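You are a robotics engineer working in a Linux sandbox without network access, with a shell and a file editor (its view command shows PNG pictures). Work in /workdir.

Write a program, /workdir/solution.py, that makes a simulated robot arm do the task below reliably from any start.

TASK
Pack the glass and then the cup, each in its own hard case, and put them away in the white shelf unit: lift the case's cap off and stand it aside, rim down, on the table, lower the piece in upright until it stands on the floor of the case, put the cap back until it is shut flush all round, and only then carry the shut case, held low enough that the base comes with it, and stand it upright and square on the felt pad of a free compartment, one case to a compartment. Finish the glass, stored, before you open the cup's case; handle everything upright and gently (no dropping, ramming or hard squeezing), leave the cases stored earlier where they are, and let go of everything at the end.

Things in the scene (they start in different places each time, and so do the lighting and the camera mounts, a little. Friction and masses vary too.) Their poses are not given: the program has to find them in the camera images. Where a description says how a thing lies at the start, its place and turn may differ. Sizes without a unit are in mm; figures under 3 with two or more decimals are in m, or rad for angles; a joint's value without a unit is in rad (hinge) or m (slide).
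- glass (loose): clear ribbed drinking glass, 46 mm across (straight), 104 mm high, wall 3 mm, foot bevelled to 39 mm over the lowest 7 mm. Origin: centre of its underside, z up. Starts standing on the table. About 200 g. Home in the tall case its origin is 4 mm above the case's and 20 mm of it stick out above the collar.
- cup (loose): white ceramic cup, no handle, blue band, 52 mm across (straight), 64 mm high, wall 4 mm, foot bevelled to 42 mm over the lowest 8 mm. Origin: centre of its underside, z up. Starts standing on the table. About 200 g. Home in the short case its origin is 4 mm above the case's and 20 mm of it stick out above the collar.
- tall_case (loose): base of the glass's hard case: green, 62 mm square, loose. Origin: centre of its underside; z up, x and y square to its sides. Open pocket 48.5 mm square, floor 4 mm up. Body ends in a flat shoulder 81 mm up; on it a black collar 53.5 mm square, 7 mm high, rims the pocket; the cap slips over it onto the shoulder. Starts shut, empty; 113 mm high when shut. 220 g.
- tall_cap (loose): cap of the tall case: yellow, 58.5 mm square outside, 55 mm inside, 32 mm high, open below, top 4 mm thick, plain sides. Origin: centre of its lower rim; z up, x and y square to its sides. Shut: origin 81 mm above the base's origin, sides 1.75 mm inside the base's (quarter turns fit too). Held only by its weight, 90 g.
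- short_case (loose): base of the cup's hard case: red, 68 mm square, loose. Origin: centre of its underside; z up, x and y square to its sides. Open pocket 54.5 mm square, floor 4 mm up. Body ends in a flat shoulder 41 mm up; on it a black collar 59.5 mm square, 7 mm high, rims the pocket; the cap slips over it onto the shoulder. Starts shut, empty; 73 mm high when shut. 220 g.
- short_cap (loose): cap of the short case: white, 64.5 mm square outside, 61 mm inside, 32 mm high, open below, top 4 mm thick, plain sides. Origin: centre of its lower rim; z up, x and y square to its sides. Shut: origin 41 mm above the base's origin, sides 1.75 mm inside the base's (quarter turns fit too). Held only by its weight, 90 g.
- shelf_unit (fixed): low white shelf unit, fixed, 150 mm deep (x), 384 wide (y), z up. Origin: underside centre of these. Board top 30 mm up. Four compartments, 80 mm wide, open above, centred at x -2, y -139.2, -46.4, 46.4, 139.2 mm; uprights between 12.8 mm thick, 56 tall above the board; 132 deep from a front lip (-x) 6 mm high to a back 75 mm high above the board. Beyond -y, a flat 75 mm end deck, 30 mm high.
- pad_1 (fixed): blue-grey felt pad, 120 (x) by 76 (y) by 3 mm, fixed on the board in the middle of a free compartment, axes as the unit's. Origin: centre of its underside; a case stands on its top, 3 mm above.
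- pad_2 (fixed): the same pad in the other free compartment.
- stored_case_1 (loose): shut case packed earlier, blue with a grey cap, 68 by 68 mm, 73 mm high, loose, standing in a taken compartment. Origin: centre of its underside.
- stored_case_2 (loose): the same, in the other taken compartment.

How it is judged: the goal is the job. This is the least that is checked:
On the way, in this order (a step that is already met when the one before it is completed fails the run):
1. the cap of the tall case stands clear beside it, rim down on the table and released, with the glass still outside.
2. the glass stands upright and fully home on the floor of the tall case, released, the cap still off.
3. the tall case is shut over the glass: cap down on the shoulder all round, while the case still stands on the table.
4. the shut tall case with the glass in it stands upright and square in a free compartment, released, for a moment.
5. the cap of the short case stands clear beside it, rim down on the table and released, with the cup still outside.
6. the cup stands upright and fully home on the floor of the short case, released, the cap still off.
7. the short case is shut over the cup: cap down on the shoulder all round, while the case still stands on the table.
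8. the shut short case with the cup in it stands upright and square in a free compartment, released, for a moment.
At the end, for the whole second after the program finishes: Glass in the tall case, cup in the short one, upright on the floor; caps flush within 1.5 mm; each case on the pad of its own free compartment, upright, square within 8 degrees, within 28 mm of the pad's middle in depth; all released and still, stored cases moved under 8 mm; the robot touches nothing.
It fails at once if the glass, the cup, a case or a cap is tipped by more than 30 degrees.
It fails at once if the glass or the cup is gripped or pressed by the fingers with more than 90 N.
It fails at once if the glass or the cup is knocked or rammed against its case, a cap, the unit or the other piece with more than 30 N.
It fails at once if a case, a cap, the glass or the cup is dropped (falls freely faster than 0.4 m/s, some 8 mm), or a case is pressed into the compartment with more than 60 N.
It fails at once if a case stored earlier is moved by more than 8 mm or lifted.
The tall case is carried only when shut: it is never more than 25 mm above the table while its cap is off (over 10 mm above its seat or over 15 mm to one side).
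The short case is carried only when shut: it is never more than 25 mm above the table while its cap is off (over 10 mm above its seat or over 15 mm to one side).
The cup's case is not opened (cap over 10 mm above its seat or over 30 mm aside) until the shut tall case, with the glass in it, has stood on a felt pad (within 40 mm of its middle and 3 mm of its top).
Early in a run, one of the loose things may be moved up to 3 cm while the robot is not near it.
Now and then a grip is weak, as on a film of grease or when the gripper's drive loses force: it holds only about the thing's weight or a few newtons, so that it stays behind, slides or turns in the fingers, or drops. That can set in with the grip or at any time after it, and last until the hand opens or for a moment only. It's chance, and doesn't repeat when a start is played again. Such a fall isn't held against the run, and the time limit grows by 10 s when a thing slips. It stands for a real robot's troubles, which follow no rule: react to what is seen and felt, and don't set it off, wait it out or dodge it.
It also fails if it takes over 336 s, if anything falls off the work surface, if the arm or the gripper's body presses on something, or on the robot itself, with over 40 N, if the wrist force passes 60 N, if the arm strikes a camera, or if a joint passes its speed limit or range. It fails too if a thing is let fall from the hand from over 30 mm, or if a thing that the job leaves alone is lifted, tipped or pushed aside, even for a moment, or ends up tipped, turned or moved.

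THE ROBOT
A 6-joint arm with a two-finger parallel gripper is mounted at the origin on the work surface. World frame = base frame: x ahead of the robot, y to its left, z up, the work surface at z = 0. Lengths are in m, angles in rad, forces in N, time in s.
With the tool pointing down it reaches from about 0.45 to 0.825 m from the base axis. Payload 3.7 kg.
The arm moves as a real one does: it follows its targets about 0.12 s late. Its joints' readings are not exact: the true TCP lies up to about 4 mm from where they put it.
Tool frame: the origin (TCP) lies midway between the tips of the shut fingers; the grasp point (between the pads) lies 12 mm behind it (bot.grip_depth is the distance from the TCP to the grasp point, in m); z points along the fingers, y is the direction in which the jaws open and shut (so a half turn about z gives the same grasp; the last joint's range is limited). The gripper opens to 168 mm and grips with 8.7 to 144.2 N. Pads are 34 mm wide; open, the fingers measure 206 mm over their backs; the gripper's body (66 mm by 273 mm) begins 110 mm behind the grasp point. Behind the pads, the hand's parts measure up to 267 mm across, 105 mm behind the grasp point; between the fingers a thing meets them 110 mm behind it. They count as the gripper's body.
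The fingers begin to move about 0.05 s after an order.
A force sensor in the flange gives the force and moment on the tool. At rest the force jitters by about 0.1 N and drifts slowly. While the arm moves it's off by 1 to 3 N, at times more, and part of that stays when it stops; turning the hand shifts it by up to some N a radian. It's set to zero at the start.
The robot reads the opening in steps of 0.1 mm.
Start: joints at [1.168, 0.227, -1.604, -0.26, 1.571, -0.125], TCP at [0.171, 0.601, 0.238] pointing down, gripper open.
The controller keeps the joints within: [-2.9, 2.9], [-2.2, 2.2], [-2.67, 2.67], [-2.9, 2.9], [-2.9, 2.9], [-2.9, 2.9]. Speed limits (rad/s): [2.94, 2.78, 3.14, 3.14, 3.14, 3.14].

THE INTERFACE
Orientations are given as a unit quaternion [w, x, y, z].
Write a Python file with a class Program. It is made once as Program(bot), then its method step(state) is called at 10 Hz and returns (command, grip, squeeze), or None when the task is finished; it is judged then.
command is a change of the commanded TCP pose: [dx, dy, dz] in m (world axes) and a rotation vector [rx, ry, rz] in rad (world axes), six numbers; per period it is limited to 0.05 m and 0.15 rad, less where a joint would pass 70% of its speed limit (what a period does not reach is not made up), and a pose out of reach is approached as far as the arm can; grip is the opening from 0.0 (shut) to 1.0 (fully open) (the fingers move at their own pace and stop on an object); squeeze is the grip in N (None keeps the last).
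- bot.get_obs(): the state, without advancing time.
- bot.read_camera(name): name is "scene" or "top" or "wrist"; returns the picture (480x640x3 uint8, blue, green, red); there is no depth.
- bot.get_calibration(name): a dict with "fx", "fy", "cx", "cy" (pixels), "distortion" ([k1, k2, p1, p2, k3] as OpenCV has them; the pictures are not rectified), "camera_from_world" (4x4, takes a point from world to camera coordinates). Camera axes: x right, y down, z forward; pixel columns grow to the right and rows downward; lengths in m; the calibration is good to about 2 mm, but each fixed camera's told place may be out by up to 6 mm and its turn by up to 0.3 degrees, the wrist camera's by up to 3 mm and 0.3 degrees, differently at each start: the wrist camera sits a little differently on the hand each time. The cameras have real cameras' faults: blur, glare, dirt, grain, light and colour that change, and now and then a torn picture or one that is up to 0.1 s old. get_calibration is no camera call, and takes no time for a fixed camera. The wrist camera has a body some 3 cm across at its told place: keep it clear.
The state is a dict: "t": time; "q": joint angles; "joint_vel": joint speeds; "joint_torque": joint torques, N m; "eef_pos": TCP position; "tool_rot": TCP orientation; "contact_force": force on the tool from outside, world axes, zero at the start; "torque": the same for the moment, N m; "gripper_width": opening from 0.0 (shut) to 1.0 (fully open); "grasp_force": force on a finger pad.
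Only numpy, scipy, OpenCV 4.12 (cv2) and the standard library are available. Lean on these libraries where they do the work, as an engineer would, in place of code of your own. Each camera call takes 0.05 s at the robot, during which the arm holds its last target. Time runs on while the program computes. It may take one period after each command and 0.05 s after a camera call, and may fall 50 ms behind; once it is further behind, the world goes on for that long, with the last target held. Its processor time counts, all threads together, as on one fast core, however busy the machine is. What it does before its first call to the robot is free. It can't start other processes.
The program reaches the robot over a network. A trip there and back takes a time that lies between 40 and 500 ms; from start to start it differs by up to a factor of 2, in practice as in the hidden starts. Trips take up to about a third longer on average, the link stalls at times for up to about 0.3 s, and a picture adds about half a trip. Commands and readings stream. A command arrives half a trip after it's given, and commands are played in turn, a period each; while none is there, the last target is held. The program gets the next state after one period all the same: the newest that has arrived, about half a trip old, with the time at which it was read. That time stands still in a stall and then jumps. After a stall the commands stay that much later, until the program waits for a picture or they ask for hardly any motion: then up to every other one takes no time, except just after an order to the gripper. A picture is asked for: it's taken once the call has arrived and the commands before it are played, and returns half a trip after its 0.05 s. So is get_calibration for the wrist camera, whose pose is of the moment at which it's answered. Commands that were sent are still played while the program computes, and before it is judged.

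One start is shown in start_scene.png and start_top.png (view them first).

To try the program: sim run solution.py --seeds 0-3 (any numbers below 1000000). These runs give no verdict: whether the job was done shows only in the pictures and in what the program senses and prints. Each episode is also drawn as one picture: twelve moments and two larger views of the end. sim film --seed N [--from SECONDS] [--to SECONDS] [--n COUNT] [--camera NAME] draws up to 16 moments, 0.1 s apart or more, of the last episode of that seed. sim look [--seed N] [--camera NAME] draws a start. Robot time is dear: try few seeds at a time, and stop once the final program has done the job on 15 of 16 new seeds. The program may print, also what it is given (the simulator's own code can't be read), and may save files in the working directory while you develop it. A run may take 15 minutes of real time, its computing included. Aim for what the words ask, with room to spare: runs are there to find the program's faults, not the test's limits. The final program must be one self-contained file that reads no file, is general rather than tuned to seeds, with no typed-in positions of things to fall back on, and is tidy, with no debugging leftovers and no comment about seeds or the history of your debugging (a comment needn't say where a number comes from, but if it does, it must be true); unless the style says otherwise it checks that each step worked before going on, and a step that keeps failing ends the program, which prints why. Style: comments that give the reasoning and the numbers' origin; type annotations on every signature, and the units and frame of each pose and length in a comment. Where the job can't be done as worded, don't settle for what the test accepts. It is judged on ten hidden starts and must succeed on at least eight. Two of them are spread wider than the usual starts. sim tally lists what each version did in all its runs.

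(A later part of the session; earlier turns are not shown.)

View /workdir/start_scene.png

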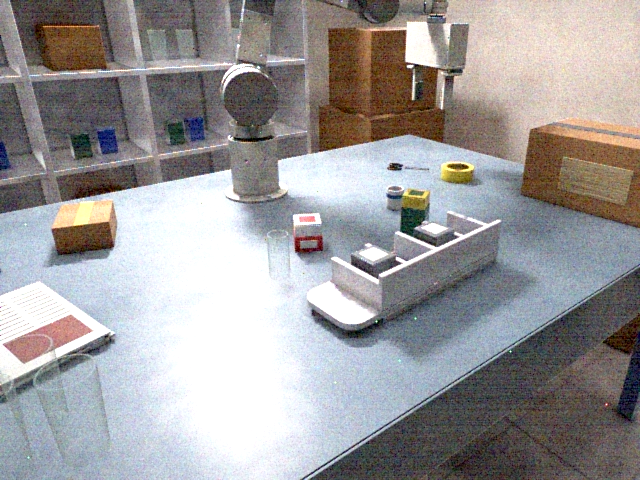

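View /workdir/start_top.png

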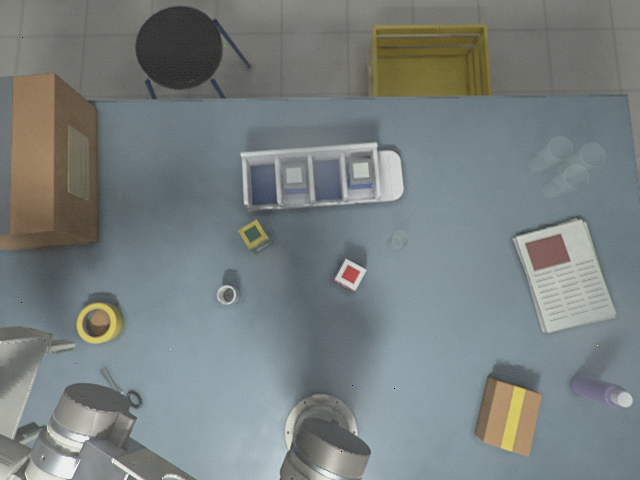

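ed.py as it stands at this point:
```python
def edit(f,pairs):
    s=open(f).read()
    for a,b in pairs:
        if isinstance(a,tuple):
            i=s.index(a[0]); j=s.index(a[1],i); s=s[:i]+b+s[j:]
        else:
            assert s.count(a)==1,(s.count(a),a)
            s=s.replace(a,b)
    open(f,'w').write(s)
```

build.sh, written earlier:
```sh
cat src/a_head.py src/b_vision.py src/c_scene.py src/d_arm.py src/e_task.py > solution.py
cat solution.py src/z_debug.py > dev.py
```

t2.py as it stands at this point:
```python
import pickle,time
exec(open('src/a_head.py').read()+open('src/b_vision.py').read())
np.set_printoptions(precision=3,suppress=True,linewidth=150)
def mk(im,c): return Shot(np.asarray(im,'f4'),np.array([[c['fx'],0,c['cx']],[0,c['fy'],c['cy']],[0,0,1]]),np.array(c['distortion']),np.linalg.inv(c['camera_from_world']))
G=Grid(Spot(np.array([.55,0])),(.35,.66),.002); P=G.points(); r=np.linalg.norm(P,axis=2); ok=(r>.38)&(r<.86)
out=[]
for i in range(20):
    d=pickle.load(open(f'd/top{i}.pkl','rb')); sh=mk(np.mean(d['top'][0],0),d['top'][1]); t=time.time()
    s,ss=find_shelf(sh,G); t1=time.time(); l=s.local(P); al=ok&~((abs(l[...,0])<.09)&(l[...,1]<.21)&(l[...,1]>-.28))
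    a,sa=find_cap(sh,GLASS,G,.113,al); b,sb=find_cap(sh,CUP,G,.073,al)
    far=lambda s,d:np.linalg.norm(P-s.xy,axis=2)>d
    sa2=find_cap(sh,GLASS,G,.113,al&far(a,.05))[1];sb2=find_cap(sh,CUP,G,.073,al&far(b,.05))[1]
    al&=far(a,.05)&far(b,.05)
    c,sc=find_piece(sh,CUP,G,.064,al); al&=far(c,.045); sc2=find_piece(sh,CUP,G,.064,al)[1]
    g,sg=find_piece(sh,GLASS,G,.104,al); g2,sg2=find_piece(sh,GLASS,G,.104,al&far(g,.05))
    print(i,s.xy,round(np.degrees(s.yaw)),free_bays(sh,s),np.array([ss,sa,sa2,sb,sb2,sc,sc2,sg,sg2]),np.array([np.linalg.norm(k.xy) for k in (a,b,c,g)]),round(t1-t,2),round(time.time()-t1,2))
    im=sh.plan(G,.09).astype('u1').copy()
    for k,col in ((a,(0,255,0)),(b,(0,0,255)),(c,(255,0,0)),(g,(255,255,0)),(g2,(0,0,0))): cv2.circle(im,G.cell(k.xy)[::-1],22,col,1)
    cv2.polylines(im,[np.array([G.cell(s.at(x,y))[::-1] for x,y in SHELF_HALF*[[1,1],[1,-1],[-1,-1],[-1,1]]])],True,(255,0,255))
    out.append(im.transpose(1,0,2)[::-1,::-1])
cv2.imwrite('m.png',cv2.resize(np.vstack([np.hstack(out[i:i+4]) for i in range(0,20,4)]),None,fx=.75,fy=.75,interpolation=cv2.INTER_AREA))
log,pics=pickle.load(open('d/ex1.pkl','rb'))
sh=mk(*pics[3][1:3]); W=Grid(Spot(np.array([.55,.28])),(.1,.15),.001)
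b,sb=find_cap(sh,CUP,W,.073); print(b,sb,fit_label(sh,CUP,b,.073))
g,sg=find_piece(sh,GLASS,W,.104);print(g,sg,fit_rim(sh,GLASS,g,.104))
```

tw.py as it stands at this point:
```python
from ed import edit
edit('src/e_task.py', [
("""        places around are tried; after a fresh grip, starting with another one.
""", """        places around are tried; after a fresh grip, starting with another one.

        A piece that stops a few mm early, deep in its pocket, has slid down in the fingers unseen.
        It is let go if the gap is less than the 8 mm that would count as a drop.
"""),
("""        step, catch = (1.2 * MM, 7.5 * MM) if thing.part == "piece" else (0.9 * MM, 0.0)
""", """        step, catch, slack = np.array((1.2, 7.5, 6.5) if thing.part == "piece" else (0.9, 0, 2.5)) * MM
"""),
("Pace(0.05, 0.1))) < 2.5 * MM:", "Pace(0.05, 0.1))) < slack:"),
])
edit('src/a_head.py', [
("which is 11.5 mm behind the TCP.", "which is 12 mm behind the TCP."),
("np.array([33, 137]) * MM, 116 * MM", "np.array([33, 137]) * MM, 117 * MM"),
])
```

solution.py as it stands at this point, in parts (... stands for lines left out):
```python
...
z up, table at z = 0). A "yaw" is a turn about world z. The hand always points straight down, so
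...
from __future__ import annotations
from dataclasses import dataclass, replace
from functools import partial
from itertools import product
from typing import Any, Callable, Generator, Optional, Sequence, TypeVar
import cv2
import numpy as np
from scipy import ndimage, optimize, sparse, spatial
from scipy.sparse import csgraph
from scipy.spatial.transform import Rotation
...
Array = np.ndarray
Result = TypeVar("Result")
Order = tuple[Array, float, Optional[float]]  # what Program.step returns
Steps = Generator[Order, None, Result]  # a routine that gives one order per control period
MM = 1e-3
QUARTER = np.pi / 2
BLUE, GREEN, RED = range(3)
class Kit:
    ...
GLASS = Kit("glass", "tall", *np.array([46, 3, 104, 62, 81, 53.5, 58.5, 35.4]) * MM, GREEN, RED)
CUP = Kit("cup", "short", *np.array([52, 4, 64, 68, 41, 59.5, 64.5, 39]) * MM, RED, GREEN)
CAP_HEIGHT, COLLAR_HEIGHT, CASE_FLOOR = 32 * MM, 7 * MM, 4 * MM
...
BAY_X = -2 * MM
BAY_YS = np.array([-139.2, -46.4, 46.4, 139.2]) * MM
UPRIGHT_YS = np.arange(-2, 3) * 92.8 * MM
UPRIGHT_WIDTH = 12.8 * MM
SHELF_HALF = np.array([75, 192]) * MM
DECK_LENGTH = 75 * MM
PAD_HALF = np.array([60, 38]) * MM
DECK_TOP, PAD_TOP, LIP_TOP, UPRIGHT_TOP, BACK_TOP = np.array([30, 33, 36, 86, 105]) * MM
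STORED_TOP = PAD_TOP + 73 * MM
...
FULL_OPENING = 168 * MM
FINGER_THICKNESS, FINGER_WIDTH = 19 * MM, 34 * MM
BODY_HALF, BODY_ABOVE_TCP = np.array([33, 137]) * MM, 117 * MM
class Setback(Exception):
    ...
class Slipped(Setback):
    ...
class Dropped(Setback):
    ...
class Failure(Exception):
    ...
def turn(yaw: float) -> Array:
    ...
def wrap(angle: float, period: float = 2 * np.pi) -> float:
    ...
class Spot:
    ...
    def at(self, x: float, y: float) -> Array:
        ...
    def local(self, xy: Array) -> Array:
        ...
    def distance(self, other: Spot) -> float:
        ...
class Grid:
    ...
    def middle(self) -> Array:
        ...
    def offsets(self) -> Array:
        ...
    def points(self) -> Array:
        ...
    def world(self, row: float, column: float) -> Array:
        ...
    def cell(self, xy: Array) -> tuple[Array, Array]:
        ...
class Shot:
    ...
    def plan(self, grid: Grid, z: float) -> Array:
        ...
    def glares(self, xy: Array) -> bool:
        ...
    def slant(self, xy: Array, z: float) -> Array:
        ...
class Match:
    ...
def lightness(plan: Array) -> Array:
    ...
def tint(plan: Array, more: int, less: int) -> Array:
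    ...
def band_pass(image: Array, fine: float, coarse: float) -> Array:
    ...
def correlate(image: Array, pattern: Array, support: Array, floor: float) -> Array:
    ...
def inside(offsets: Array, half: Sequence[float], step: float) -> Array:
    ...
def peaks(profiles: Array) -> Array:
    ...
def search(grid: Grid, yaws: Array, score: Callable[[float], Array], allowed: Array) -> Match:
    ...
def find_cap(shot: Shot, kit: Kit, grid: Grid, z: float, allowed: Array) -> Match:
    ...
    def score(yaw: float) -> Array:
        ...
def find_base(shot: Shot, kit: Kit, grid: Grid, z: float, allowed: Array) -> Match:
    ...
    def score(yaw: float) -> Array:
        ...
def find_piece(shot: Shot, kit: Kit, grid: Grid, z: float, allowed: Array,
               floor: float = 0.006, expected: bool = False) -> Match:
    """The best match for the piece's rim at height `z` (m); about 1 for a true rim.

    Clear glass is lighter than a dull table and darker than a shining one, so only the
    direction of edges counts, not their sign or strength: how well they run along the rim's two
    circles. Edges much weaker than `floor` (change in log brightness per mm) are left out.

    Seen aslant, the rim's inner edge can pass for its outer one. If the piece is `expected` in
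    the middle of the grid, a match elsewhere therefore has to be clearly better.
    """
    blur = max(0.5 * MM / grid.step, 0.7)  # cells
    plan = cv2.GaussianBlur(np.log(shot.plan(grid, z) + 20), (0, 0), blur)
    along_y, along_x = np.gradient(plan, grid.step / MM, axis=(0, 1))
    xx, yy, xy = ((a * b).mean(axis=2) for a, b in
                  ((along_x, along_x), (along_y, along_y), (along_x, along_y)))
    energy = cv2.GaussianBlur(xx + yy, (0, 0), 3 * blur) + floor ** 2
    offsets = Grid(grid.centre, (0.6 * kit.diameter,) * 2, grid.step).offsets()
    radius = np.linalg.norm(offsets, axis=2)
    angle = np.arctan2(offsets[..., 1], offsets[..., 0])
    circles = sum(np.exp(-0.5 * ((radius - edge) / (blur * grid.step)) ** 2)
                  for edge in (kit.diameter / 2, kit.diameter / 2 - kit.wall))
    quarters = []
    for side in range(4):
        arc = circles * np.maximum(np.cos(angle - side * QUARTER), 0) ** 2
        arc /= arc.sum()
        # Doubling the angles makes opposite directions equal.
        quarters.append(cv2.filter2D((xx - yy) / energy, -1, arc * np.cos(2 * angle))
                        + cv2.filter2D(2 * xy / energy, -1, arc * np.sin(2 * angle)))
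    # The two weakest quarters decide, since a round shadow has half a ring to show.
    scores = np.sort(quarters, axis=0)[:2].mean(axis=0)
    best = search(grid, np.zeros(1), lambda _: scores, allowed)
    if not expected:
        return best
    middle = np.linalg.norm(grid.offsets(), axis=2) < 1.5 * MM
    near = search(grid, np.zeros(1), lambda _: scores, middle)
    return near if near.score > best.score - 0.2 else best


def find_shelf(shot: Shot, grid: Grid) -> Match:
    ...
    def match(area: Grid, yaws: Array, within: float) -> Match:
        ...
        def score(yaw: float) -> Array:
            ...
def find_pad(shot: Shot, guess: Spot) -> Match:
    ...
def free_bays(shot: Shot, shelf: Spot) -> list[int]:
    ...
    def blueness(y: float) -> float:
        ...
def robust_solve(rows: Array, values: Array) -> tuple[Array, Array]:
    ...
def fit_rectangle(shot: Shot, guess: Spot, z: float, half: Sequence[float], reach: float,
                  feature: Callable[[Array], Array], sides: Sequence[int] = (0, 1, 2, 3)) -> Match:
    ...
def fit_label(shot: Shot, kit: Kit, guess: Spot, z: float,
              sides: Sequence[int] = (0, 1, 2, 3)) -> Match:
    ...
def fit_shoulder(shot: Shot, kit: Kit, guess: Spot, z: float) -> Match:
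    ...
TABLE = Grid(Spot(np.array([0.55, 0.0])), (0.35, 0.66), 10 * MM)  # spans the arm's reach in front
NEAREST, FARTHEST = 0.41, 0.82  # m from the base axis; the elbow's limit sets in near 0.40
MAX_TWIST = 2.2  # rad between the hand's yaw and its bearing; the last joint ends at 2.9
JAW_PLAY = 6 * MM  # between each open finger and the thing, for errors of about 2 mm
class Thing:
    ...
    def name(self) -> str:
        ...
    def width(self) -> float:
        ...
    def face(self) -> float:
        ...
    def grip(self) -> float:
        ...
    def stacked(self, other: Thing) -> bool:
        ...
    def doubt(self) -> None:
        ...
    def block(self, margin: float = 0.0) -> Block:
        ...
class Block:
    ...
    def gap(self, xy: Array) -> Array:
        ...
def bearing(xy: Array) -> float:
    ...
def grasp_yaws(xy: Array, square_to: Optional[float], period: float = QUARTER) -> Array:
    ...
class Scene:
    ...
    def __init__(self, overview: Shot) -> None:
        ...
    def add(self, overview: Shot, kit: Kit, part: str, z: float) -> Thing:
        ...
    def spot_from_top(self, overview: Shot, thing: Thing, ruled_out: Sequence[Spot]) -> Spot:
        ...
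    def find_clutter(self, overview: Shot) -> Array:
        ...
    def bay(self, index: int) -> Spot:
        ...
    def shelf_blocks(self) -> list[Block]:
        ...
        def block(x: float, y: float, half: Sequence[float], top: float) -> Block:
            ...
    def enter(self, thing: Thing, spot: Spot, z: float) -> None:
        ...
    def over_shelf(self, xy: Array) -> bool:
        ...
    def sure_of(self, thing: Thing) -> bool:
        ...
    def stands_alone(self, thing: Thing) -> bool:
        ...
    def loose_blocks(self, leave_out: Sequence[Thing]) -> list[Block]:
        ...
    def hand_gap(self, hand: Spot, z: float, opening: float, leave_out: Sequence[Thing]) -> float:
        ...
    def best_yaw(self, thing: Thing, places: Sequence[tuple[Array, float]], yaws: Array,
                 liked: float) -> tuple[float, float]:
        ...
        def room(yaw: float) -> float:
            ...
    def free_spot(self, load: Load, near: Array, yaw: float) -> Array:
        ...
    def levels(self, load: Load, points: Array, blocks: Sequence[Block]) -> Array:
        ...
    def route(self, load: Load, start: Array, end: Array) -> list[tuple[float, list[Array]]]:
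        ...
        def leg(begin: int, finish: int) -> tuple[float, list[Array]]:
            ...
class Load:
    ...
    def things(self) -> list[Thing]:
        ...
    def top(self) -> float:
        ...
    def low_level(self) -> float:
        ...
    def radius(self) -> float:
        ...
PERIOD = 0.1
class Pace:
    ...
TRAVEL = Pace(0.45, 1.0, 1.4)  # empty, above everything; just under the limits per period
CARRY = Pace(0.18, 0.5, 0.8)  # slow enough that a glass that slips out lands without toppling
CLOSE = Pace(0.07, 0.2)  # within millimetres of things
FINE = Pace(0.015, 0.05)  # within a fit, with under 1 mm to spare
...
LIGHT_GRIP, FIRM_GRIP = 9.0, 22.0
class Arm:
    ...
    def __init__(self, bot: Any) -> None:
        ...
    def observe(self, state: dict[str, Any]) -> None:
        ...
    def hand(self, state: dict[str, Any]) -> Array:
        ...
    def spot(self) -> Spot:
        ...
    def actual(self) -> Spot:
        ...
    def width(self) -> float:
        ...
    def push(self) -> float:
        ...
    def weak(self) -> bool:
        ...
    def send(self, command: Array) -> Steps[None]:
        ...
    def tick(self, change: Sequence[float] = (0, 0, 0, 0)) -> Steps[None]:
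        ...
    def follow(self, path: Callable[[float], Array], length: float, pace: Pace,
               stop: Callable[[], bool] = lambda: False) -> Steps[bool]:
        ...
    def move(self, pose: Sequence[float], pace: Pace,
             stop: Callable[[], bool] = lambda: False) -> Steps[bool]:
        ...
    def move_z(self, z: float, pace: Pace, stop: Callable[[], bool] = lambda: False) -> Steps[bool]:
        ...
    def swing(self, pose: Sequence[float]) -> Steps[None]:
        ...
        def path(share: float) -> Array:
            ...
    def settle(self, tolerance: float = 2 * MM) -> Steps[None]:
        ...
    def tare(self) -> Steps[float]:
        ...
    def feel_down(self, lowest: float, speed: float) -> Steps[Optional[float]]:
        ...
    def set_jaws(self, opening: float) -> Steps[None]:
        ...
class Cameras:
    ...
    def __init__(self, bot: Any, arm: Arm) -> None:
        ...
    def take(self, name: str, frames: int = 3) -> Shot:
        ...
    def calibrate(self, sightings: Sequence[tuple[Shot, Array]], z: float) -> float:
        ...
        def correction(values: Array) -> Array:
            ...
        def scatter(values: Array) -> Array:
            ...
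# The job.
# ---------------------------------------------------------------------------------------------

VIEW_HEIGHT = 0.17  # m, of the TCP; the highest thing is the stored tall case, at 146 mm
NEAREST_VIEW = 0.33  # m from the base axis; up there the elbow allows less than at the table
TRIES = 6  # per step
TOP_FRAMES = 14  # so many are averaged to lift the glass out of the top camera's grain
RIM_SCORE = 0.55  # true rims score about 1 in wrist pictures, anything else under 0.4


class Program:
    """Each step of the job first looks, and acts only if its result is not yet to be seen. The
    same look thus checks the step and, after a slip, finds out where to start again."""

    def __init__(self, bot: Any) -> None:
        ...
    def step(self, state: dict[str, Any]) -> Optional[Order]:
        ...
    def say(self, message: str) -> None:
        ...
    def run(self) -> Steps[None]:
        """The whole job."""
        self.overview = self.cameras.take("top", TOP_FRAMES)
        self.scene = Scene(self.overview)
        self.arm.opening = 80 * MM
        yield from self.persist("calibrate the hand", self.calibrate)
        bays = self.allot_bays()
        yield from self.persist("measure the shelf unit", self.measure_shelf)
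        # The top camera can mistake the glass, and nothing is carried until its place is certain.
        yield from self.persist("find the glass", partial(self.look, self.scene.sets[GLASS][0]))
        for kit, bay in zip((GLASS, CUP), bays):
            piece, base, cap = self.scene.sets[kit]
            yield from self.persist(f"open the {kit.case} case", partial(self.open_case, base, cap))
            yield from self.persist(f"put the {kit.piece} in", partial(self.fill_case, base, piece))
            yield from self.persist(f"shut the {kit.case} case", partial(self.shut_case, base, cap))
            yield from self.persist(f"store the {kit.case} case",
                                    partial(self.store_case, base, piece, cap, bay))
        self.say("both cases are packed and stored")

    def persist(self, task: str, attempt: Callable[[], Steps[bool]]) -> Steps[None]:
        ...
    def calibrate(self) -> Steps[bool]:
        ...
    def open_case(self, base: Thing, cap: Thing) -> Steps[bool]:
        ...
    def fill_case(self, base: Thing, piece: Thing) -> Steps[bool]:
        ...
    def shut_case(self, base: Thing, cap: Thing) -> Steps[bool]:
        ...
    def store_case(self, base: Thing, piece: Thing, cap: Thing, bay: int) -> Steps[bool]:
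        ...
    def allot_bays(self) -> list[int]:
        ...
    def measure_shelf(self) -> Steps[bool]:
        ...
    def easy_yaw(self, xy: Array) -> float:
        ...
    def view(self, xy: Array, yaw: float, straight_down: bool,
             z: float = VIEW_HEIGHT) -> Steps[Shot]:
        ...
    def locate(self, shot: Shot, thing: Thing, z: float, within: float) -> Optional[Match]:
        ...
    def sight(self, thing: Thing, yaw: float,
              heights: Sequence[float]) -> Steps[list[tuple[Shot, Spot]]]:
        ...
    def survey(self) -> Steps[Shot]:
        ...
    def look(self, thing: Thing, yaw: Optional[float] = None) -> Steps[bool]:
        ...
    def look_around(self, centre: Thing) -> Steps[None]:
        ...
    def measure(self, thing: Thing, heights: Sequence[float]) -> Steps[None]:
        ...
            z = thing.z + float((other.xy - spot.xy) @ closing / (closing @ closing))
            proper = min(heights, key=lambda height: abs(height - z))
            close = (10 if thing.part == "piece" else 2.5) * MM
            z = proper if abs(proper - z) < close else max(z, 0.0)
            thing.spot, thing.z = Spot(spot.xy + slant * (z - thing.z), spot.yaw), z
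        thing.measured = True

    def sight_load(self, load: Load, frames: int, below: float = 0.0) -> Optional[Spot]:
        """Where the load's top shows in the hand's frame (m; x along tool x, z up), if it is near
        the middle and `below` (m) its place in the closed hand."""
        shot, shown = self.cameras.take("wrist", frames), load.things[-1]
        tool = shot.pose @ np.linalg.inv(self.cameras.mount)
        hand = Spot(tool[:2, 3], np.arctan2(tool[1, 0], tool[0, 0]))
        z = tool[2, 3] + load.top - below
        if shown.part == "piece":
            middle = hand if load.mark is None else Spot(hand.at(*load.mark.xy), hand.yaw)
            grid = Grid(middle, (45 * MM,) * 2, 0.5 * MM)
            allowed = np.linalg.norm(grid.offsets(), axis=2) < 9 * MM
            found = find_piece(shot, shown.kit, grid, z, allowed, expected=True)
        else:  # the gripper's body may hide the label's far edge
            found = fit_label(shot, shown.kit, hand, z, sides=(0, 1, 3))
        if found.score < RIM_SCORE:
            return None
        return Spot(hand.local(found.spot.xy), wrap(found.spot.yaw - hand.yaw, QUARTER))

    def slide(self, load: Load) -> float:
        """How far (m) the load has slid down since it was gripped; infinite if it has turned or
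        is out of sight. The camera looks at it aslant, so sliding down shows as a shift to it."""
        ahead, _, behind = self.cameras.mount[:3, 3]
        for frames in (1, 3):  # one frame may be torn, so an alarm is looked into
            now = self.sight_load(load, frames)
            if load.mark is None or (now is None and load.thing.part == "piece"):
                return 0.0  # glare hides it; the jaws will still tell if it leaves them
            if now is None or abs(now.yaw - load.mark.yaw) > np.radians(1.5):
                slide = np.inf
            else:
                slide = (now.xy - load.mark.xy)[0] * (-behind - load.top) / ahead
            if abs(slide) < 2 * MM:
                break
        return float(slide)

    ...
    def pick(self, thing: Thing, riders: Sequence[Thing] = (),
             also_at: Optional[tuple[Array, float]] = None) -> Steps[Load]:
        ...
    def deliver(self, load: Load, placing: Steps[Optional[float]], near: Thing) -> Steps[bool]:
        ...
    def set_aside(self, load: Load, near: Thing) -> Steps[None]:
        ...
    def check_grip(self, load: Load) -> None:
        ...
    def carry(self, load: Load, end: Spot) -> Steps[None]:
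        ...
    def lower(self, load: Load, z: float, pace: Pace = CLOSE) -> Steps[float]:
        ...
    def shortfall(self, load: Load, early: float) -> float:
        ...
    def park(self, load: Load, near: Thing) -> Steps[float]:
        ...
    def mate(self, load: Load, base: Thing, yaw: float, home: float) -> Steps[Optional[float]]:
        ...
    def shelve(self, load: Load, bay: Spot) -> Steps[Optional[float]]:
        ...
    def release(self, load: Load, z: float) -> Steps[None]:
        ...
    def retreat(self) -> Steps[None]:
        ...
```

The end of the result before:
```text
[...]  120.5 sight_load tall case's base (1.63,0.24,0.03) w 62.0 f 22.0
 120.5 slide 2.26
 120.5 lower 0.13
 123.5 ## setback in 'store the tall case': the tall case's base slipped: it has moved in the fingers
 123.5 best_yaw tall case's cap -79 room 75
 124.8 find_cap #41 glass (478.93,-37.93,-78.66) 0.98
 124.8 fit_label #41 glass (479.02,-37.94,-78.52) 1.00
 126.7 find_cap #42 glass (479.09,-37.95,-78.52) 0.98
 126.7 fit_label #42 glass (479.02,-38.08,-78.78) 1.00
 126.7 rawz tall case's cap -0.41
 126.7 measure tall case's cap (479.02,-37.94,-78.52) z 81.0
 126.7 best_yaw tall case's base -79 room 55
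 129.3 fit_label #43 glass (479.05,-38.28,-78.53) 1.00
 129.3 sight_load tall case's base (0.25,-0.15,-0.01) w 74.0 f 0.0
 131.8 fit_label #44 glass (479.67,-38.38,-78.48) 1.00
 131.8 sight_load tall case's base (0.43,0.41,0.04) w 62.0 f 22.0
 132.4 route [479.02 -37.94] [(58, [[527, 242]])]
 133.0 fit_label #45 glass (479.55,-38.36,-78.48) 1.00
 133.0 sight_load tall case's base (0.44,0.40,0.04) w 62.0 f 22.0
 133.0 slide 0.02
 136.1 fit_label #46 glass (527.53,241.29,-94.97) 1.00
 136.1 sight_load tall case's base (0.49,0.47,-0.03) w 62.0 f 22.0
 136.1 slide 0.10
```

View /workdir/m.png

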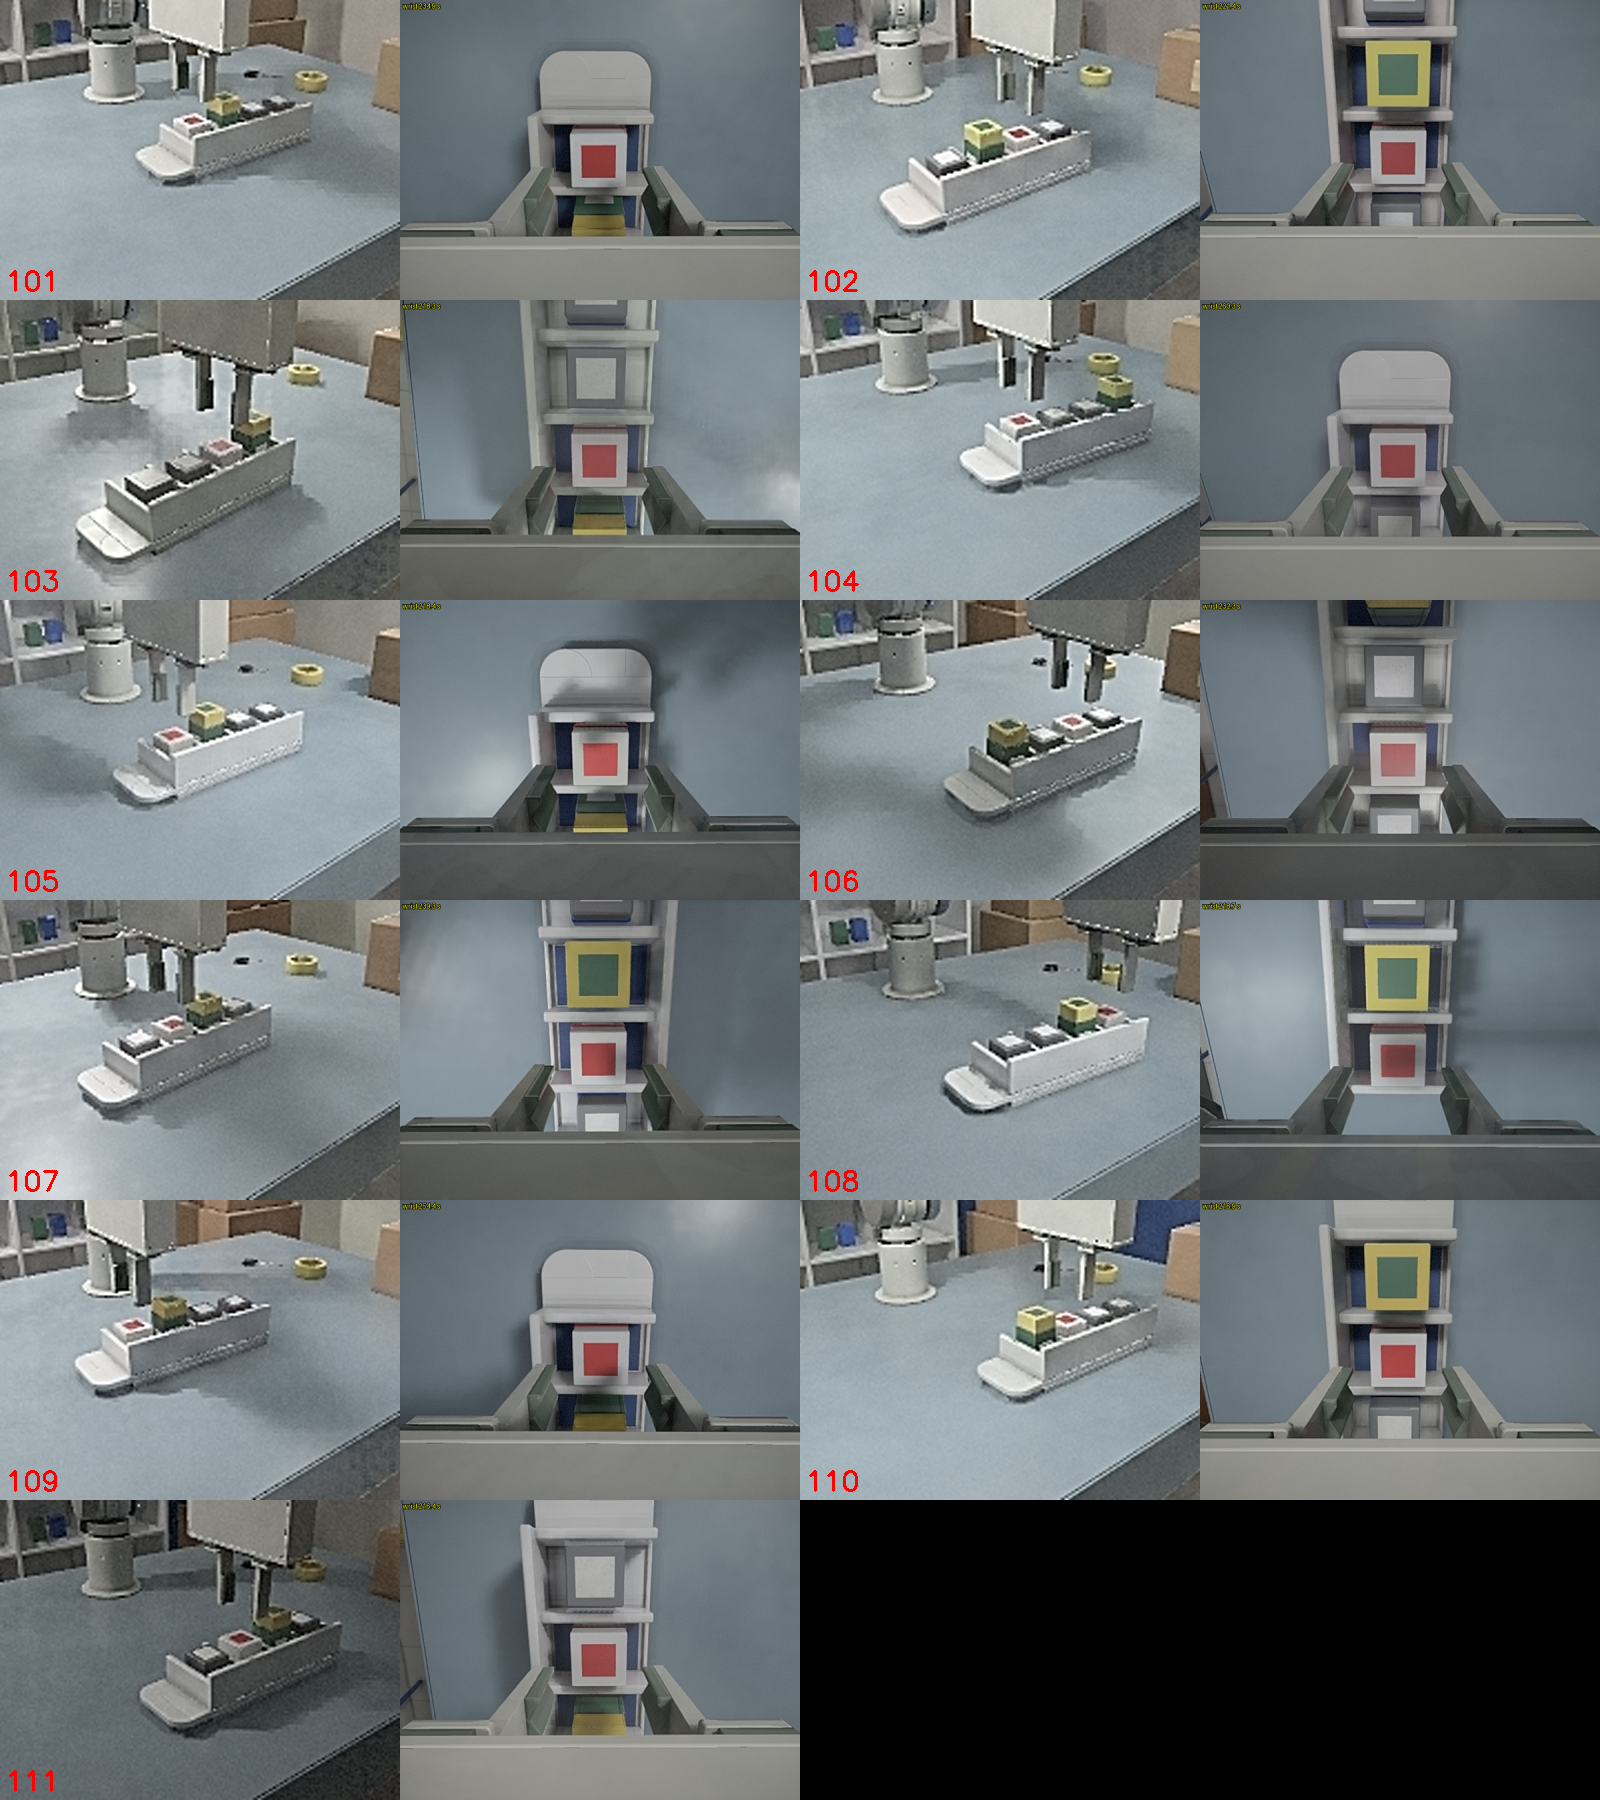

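```bash
cd /workdir && head -12 d/r22/log.txt; python3 v.py r22 1 44 45 50 51 52; cat v.py; ls t*.py; ls d | head -50; for r in $(seq 15 26); do echo r$r $(grep -E "find_piece #1 " d/r$r/log.txt | awk '{print $4,$5,$6}') '|' $(grep "find_piece" d/r$r/log.txt | grep -v "#1 " | grep cup | awk '{print $6}') '|' $(grep "find_piece" d/r$r/log.txt | grep -v "#1 " | grep glass | awk '{print $6}'); done
```

View /workdir/m.png

```text
   0.0 find_shelf #1  (571.83,-79.23,3.00) 0.45
   0.0 find_cap #1 glass (407.61,-350.97,30.00) 0.92
   0.0 find_cap #1 cup (406.76,-198.52,30.00) 0.95
   0.0 find_piece #1 cup (314.54,591.15,0.00) 0.52
   0.0 find_piece #1 glass (348.87,419.15,0.00) 0.93
   7.3 find_cap #2 glass (407.16,-345.51,30.00) 0.98
   7.3 fit_label #2 glass (407.20,-345.48,28.21) 1.00
  16.7 feel_down 3.88 above lowest
  17.9 find_cap #3 glass (407.04,-345.06,28.21) 0.95
  17.9 fit_label #3 glass (406.95,-345.21,28.34) 1.00
  19.7 find_cap #4 glass (406.89,-344.94,28.21) 0.98
  19.7 fit_label #4 glass (406.90,-345.03,28.32) 1.00
import sys,pickle,cv2,numpy as np
d=sys.argv[1]; im=[]
for n in sys.argv[2:]:
    a=pickle.load(open(f'd/{d}/{n}.pkl','rb'))[0].copy(); cv2.putText(a,n,(5,25),0,.8,(0,0,255),2); im.append(a)
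w=min(3,len(im))
while len(im)%w: im.append(im[0]*0)
cv2.imwrite('m.png',np.vstack([np.hstack(im[i:i+w]) for i in range(0,len(im),w)]))
t1.py
t10.py
t11.py
t2.py
t3.py
t4.py
t5.py
t6.py
t7.py
t8.py
t9.py
tw.py
tw2.py
e1.png
e10.png
e11.png
e12.png
e13.png
e14.png
e15.png
e16.png
e17.png
e18.png
e19.png
e2.png
e20.png
e21.png
e22.png
e23.png
e24.png
e25.png
e26.png
e3.png
e4.png
e5.png
e6.png
e7.png
e8.png
e9.png
ex1.pkl
ex3_0.pkl
ex3_1.pkl
ex3_tmp.pkl
r0
r1
r10
r11
r12
r13
r14
r15
r16
r17
r18
r19
r2
r20
r21
r22
r23
r24
r25
r26
r15 cup (436.12,114.63,0.00) 0.55 glass (433.38,-220.17,0.00) 0.92 | 1.10 0.85 0.83 1.10 1.01 1.02 1.10 0.96 1.42 | 1.02 1.00 1.16 0.87 0.88 0.70 1.06 0.99
r16 cup (402.87,302.03,0.00) 0.89 glass (362.31,229.40,0.00) 0.80 | 0.92 0.99 0.49 0.78 0.72 0.66 0.69 1.04 1.21 | 1.01 1.00 0.96 1.30 0.95 0.94 0.90 1.15 1.01
r17 cup (454.91,60.56,0.00) 0.87 glass (514.17,-176.42,0.00) 1.10 | 1.13 1.12 0.91 0.89 0.96 1.03 1.37 | 1.00 1.04 1.05 1.16 1.00 1.01 0.98 1.02 1.15 1.06
r18 cup (501.95,-68.64,0.00) 0.63 glass (527.26,-398.23,0.00) 0.68 | 0.83 0.97 0.86 0.80 0.79 0.78 1.01 1.12 | 0.91 0.98 1.28 0.87 0.89 1.09 0.88 0.99 0.93
r19 cup (548.96,-244.72,0.00) 0.93 glass (478.04,167.44,0.00) 0.77 | 1.15 1.03 0.81 0.84 0.81 0.69 1.07 1.30 | 0.91 1.03 1.03 1.23 1.06 1.04 1.12 1.04
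r20 cup (488.00,-411.37,0.00) 0.87 glass (393.24,231.46,0.00) 1.03 | 0.86 0.97 0.81 0.73 0.74 0.73 0.93 1.16 | 0.94 0.98 1.07 0.85 0.88 0.68 0.93 0.89
r21 cup (424.60,-318.62,0.00) 0.89 glass (514.32,-204.57,0.00) 0.85 | 0.84 0.88 0.97 1.17 1.06 1.08 0.88 0.91 1.09 1.35 | 1.11 1.08 1.11 0.81 0.81 0.60 0.61 1.24 1.01
r22 cup (314.54,591.15,0.00) 0.52 glass (348.87,419.15,0.00) 0.93 | 0.54 0.56 0.56 0.32 0.11 0.41 0.41 0.44 0.43 0.41 0.44 0.43 0.48 0.74 0.88 0.87 0.77 0.77 0.70 1.09 1.20 | 0.95 0.90 1.20 0.90 0.91 0.92 1.18 1.01
r23 cup (388.18,-270.37,0.00) 0.96 glass (379.12,-397.23,0.00) 0.89 | 0.99 1.07 0.95 0.88 0.82 0.87 1.01 1.32 | 1.03 0.98 0.95 1.08 0.85 0.88 0.90 1.15 0.99
r24 cup (375.30,-217.76,0.00) 0.83 glass (473.76,184.92,0.00) 0.83 | 1.19 1.18 1.07 0.93 0.94 0.84 1.06 1.25 | 0.91 1.00 1.24 1.12 1.11 1.05 0.86 1.19 1.07
r25 cup (455.21,61.23,0.00) 0.92 glass (412.81,-111.53,0.00) 0.69 | 1.18 1.10 1.19 0.97 1.10 1.18 0.94 0.94 0.79 1.14 1.14 | 1.03 1.08 1.18 0.94 0.97 1.17 1.02
r26 cup (319.49,-383.31,0.00) 0.86 glass (457.68,274.47,0.00) 0.66 | 1.16 1.04 1.07 1.02 0.82 0.94 1.12 1.12 | 0.92 1.00 1.11 0.90 0.93 0.84 0.98 1.00
```

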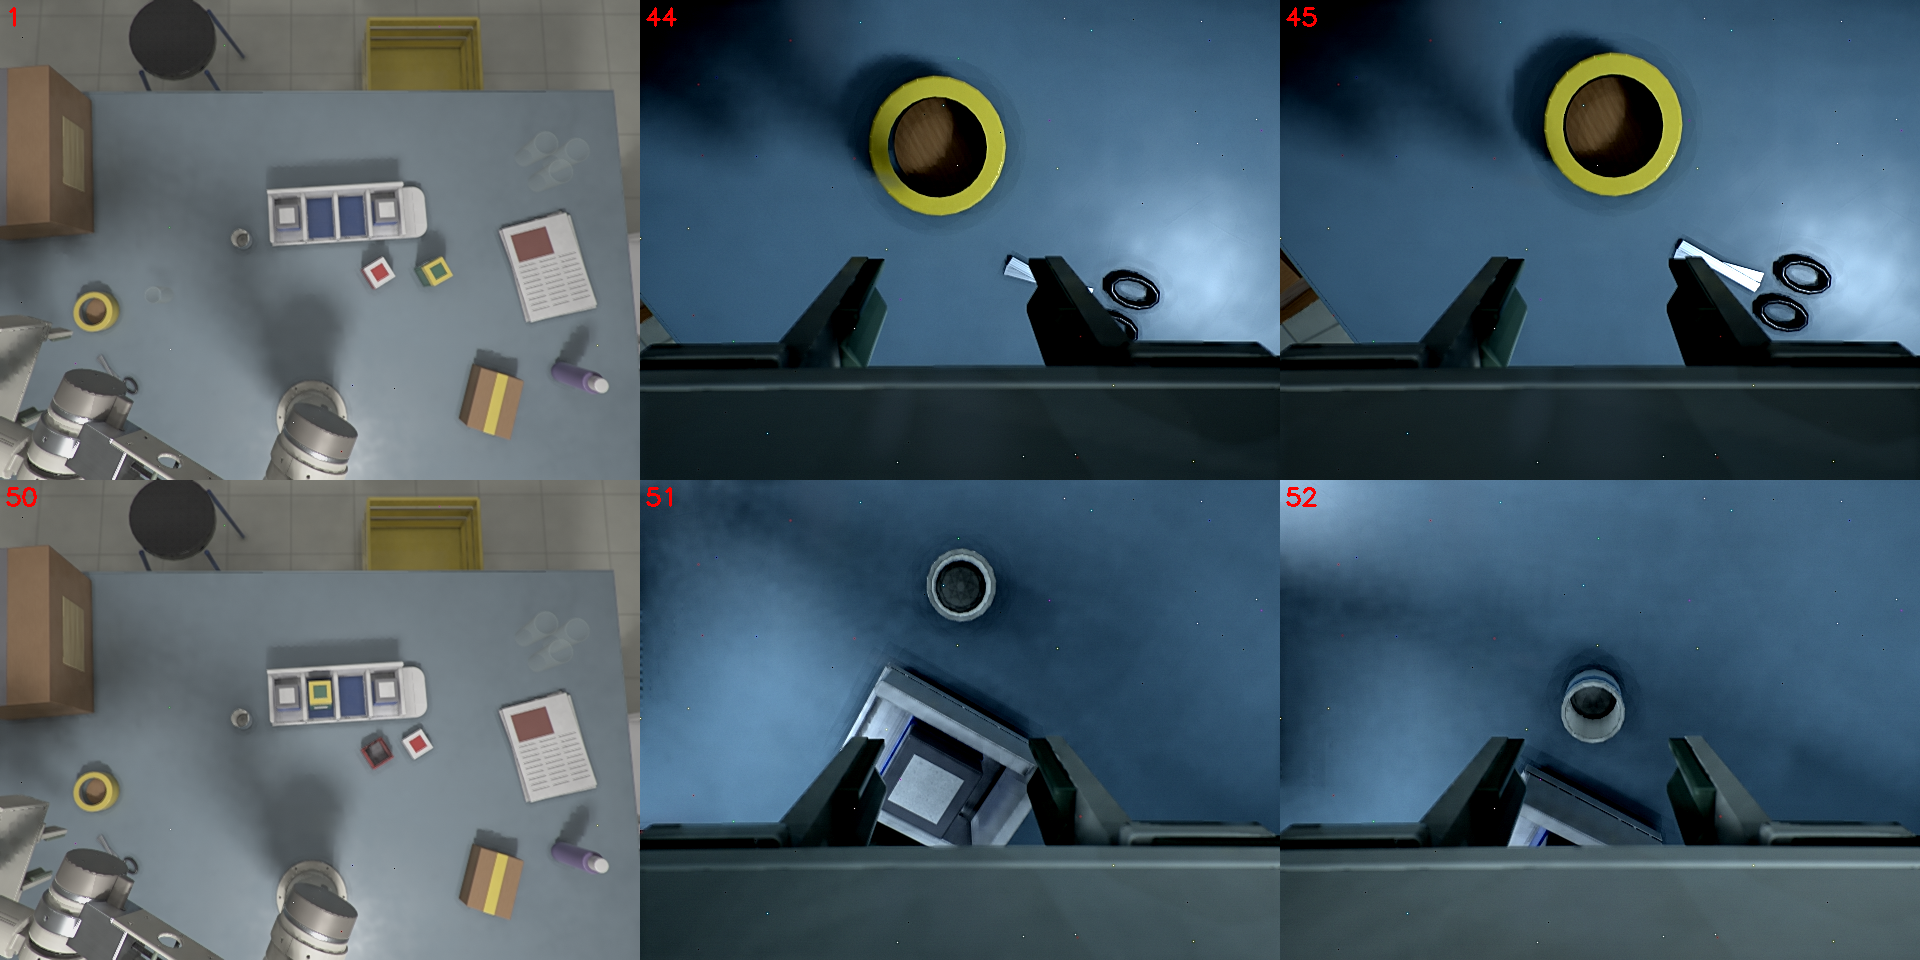

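```bash
cd /workdir && ls d | grep -v "^r\|^e" | head -70 | tr '\n' ' '; sed -n 1,25p t10.py; cat > t12.py <<'EOF'
import pickle,re,glob,numpy as np,cv2
from solution import *
def load(r,n):
    im,m,d,p=pickle.load(open(f'd/r{r}/{n}.pkl','rb')); return Shot(im.astype('f4'),m,d,p)
def warm(shot,xy,kit,z):
    g=Grid(Spot(xy),(0.04,0.04),MM); t=tint(shot.plan(g,z),RED,BLUE); rad=np.linalg.norm(g.offsets(),axis=2)
    return t[rad<kit.diameter/2].mean()
for r in list(range(0,27)):
    try: L=open(f'd/r{r}/log.txt').read().splitlines()
    except: continue
    out={'cup':[],'glass':[]}
    for i,l in enumerate(L):
        m=re.search(r'find_piece #(\d+) (\w+) \(([-\d.]+),([-\d.]+),.*\) ([-\d.]+)',l)
        if not m or (i+1<len(L) and 'sight_load' in L[i+1]): continue
        if float(m[5])<0.5: continue
        kit=CUP if m[2]=='cup' else GLASS
        try: s=load(r,m[1])
        except Exception: continue
        out[m[2]].append(round(float(warm(s,np.array([float(m[3]),float(m[4])])*MM,kit,kit.height)),2))
    try: tp=round(float(warm(load(r,1),np.array([.3145,.605]),CUP,.064)),2)
    except Exception: tp=None
    print(r,out,'tape',tp)
EOF
python3 t12.py
```

```text
top0.pkl top1.pkl top10.pkl top11.pkl top12.pkl top13.pkl top14.pkl top15.pkl top16.pkl top17.pkl top18.pkl top19.pkl top2.pkl top3.pkl top4.pkl top5.pkl top6.pkl top7.pkl top8.pkl top9.pkl import pickle,sys
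exec(open('solution.py').read())
def mk(im,c): return Shot(np.asarray(im,'f4'),np.array([[c['fx'],0,c['cx']],[0,c['fy'],c['cy']],[0,0,1]]),np.array(c['distortion']),np.linalg.inv(c['camera_from_world']))
0 {'cup': [0.02], 'glass': [-0.1, -0.13, -0.13, -0.09, -0.13, -0.09, -0.13, -0.09, -0.13, -0.09, -0.13, -0.09, -0.13, -0.09]} tape 0.37
1 {'cup': [0.02, 0.05, 0.07, 0.08, 0.07], 'glass': [-0.1, -0.13, -0.13, -0.09, -0.05, -0.03]} tape 0.37
2 {'cup': [0.0, 0.08, 0.07, 0.07, 0.08, 0.04], 'glass': [-0.09, -0.11, -0.11, -0.11, -0.01, -0.03]} tape 0.4
3 {'cup': [-0.01, -0.03, -0.03, -0.02, -0.02], 'glass': [-0.23, -0.23, -0.11, -0.18]} tape 0.32
4 {'cup': [-0.05, -0.03, -0.06, -0.06, -0.05, -0.03], 'glass': [-0.17, -0.41, -0.42, -0.41, -0.15, -0.26]} tape 0.35
5 {'cup': [0.0, -0.03, -0.03, -0.02], 'glass': [-0.08, -0.2, -0.2, -0.21, -0.15, -0.12]} tape 0.31
6 {'cup': [-0.01, -0.03, -0.03, -0.03], 'glass': [-0.08, -0.22, -0.22, -0.22, -0.07, -0.13]} tape 0.28
7 {'cup': [0.03, -0.14, -0.14, -0.12, -0.15], 'glass': [-0.06, -0.39, -0.38, -0.39, -0.39, -0.19, -0.31]} tape 0.38
8 {'cup': [-0.05, -0.04, -0.05, -0.04], 'glass': [-0.17, -0.41, -0.41, -0.43, -0.15, -0.27]} tape 0.35
9 {'cup': [0.0, 0.0, 0.0, 0.0, 0.0, 0.01], 'glass': [-0.11, -0.22, -0.21, -0.12, -0.15]} tape 0.34
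10 {'cup': [0.0, -0.05, -0.04, -0.03, -0.03], 'glass': [-0.1, -0.41, -0.39, -0.38, -0.31, -0.3, -0.36, -0.15, -0.23]} tape 0.43
11 {'cup': [0.03, 0.01, 0.0, 0.01, 0.02, 0.02], 'glass': [-0.09, -0.37, -0.37, -0.13, -0.26]} tape 0.36
12 {'cup': [0.0], 'glass': [-0.1, -0.39, -0.39, -0.39, -0.16, -0.22]} tape 0.43
13 {'cup': [0.0], 'glass': [-0.1, -0.4, -0.4, -0.39, -0.33, -0.14, -0.24]} tape 0.43
14 {'cup': [0.0], 'glass': [-0.1, -0.41, -0.4, -0.37, -0.13, -0.23]} tape 0.43
15 {'cup': [0.01, -0.07, -0.07, -0.08, -0.06, -0.07], 'glass': [-0.1, -0.31, -0.31, -0.17, -0.26]} tape 0.29
16 {'cup': [0.02, 0.1, 0.1, 0.11, 0.12], 'glass': [-0.08, -0.13, -0.13, -0.12, 0.02, 0.02]} tape 0.33
17 {'cup': [-0.0, 0.05, 0.07, 0.06], 'glass': [-0.1, -0.14, -0.15, -0.16, -0.03, -0.07]} tape 0.32
18 {'cup': [0.01, -0.05, -0.05, -0.05, -0.02, -0.02], 'glass': [-0.1, -0.22, -0.23, -0.11, -0.19]} tape 0.44
19 {'cup': [0.01, -0.02, -0.02, -0.01, -0.01], 'glass': [-0.1, -0.25, -0.25, -0.25, -0.1, -0.22]} tape 0.36
20 {'cup': [0.04, 0.02, 0.02, 0.03, 0.03], 'glass': [-0.09, -0.22, -0.22, -0.09, -0.14]} tape 0.4
21 {'cup': [0.01, 0.06, 0.06, 0.06, 0.07, 0.06], 'glass': [-0.1, -0.13, -0.14, -0.04, -0.08]} tape 0.32
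22 {'cup': [0.38, 0.55, 0.56, 0.61, -0.32, -0.27, -0.25, -0.24], 'glass': [-0.1, -0.55, -0.54, -0.3, -0.55]} tape 0.27
23 {'cup': [0.03, 0.14, 0.14, 0.14, 0.14], 'glass': [-0.08, -0.16, -0.15, -0.15, -0.03, -0.06]} tape 0.29
24 {'cup': [0.05, -0.21, -0.21, -0.2, -0.2], 'glass': [-0.09, -0.52, -0.52, -0.32, -0.45]} tape 0.33
25 {'cup': [0.01, -0.03, -0.04, -0.04, -0.03, -0.03], 'glass': [-0.09, -0.26, -0.25, -0.11, -0.2]} tape 0.42
26 {'cup': [0.04, -0.05, -0.05, -0.05, -0.04, -0.04], 'glass': [-0.04, -0.22, -0.22, -0.08, -0.12]} tape 0.36
```

```bash
cd /workdir && cp solution.py prev.py && cat > tw3.py <<'EOF'
from ed import edit
edit('src/b_vision.py', [
("""    scores = np.sort(quarters, axis=0)[:2].mean(axis=0)
""", """    scores = np.sort(quarters, axis=0)[:2].mean(axis=0)
    # The hole in a roll of tape is such a ring too, but brown. Its log ratio of red to blue
    # measures about 0.4, a piece's 0.15 at most.
    disc = (radius < kit.diameter / 2).astype(np.float32)
    warmth = cv2.filter2D(plan[..., RED] - plan[..., BLUE], -1, disc / disc.sum())
    scores -= 2 * np.maximum(warmth - 0.15, 0)
"""),
])
edit('src/e_task.py', [
("""        # The top camera can mistake the glass, and nothing is carried until its place is certain.
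        yield from self.persist("find the glass", partial(self.look, self.scene.sets[GLASS][0]))
""", """        # The top camera can mistake a piece, and nothing is carried until both places are certain.
        for kit in (CUP, GLASS):
            yield from self.persist(f"find the {kit.piece}",
                                    partial(self.look, self.scene.sets[kit][0]))
        bays = self.allot_bays()
"""),
("""        bays = self.allot_bays()
        yield from self.persist("measure""", """        yield from self.persist("measure"""),
("true rims score about 1 in wrist pictures, anything else under 0.4", "true rims score 0.7 to 1.4 in wrist pictures, bare table under 0.4"),
])
EOF
python3 tw3.py && sh build.sh && cat > t13.py <<'EOF'
import pickle,re,numpy as np
import solution as N, prev as O
from solution import *
def mk(im,c): return Shot(np.asarray(im,'f4'),np.array([[c['fx'],0,c['cx']],[0,c['fy'],c['cy']],[0,0,1]]),np.array(c['distortion']),np.linalg.inv(c['camera_from_world']))
def load(r,n):
    im,m,d,p=pickle.load(open(f'd/r{r}/{n}.pkl','rb')); return Shot(im.astype('f4'),m,d,p)
shots=[(f'r{r}',load(r,1)) for r in range(15,27)]
for s in range(20):
    d=pickle.load(open(f'd/top{s}.pkl','rb'))
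    if s==0: print(type(d), [type(x) for x in d] if not isinstance(d,dict) else d.keys())
    try:
        ims,c=d[:2]; ims=np.array(ims,'f4'); shots.append((f't{s}',mk(ims.mean(0) if ims.ndim==4 else ims,c)))
    except Exception as e: print(e); break
log=[]
f=N.find_piece
def g(*a,**k):
    r=f(*a,**k); log.append(r); return r
N.find_piece=g
for n,s in shots:
    log.clear(); sc=N.Scene(s); cup=sc.sets[CUP][0]; gl=sc.sets[GLASS][0]
    sc.spot_from_top(s,cup,[cup.spot]); sc.spot_from_top(s,gl,[gl.spot])
    print(n,*[f'{l} {np.round(m.spot.xy*1e3).astype(int)} {m.score:.2f} |' for l,m in zip(['cup','glass','cup2','glass2'],log)])
# wrist: tape views
for n in (44,45,49):
    s=load(22,n); gr=Grid(Spot(np.array([.314,.624])),(.09,.09),.5*MM)
    for kit in (CUP,GLASS): print(n,kit.piece,[round(f(s,kit,gr,z+kit.height,np.linalg.norm(gr.offsets(),axis=2)<.045).score,2) for z in (0,.048,.088)])
EOF
python3 t13.py
```

```text
<class 'dict'> dict_keys(['top', 'scene', 'wrist', 'obs'])
slice(None, 2, None)
r15 cup [436 115] 0.55 | glass [ 433 -220] 0.91 | cup2 [ 290 -641] 0.10 | glass2 [493 106] 0.24 |
r16 cup [403 302] 0.89 | glass [362 229] 0.79 | cup2 [ 434 -172] 0.11 | glass2 [ 354 -245] 0.38 |
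r17 cup [455  61] 0.87 | glass [ 514 -176] 1.10 | cup2 [ 490 -392] 0.17 | glass2 [431  98] 0.41 |
r18 cup [502 -69] 0.63 | glass [ 527 -398] 0.67 | cup2 [ 294 -618] 0.10 | glass2 [537 -89] 0.35 |
r19 cup [ 549 -245] 0.93 | glass [478 167] 0.76 | cup2 [475  17] 0.12 | glass2 [472  17] 0.30 |
r20 cup [ 488 -411] 0.87 | glass [393 231] 1.03 | cup2 [479 345] 0.12 | glass2 [ 439 -412] 0.45 |
r21 cup [ 425 -319] 0.89 | glass [ 514 -205] 0.84 | cup2 [542  71] 0.18 | glass2 [541 242] 0.24 |
r22 cup [507 195] 0.47 | glass [349 419] 0.92 | cup2 [ 292 -638] 0.12 | glass2 [ 384 -307] 0.25 |
r23 cup [ 388 -270] 0.96 | glass [ 379 -397] 0.88 | cup2 [277 267] 0.15 | glass2 [ 341 -264] 0.45 |
r24 cup [ 375 -218] 0.83 | glass [474 185] 0.82 | cup2 [ 290 -644] 0.08 | glass2 [ 404 -175] 0.39 |
r25 cup [455  61] 0.92 | glass [ 413 -112] 0.69 | cup2 [589 330] 0.11 | glass2 [437  98] 0.38 |
r26 cup [ 319 -383] 0.86 | glass [458 274] 0.66 | cup2 [ 351 -330] 0.28 | glass2 [ 351 -318] 0.56 |
44 cup [0.14, 0.06, 0.09]
44 glass [0.1, 0.03, 0.52]
45 cup [0.05, 0.04, 0.08]
45 glass [0.09, 0.05, 0.42]
49 cup [0.07, 0.03, 0.11]
49 glass [0.04, 0.0, 0.42]
```

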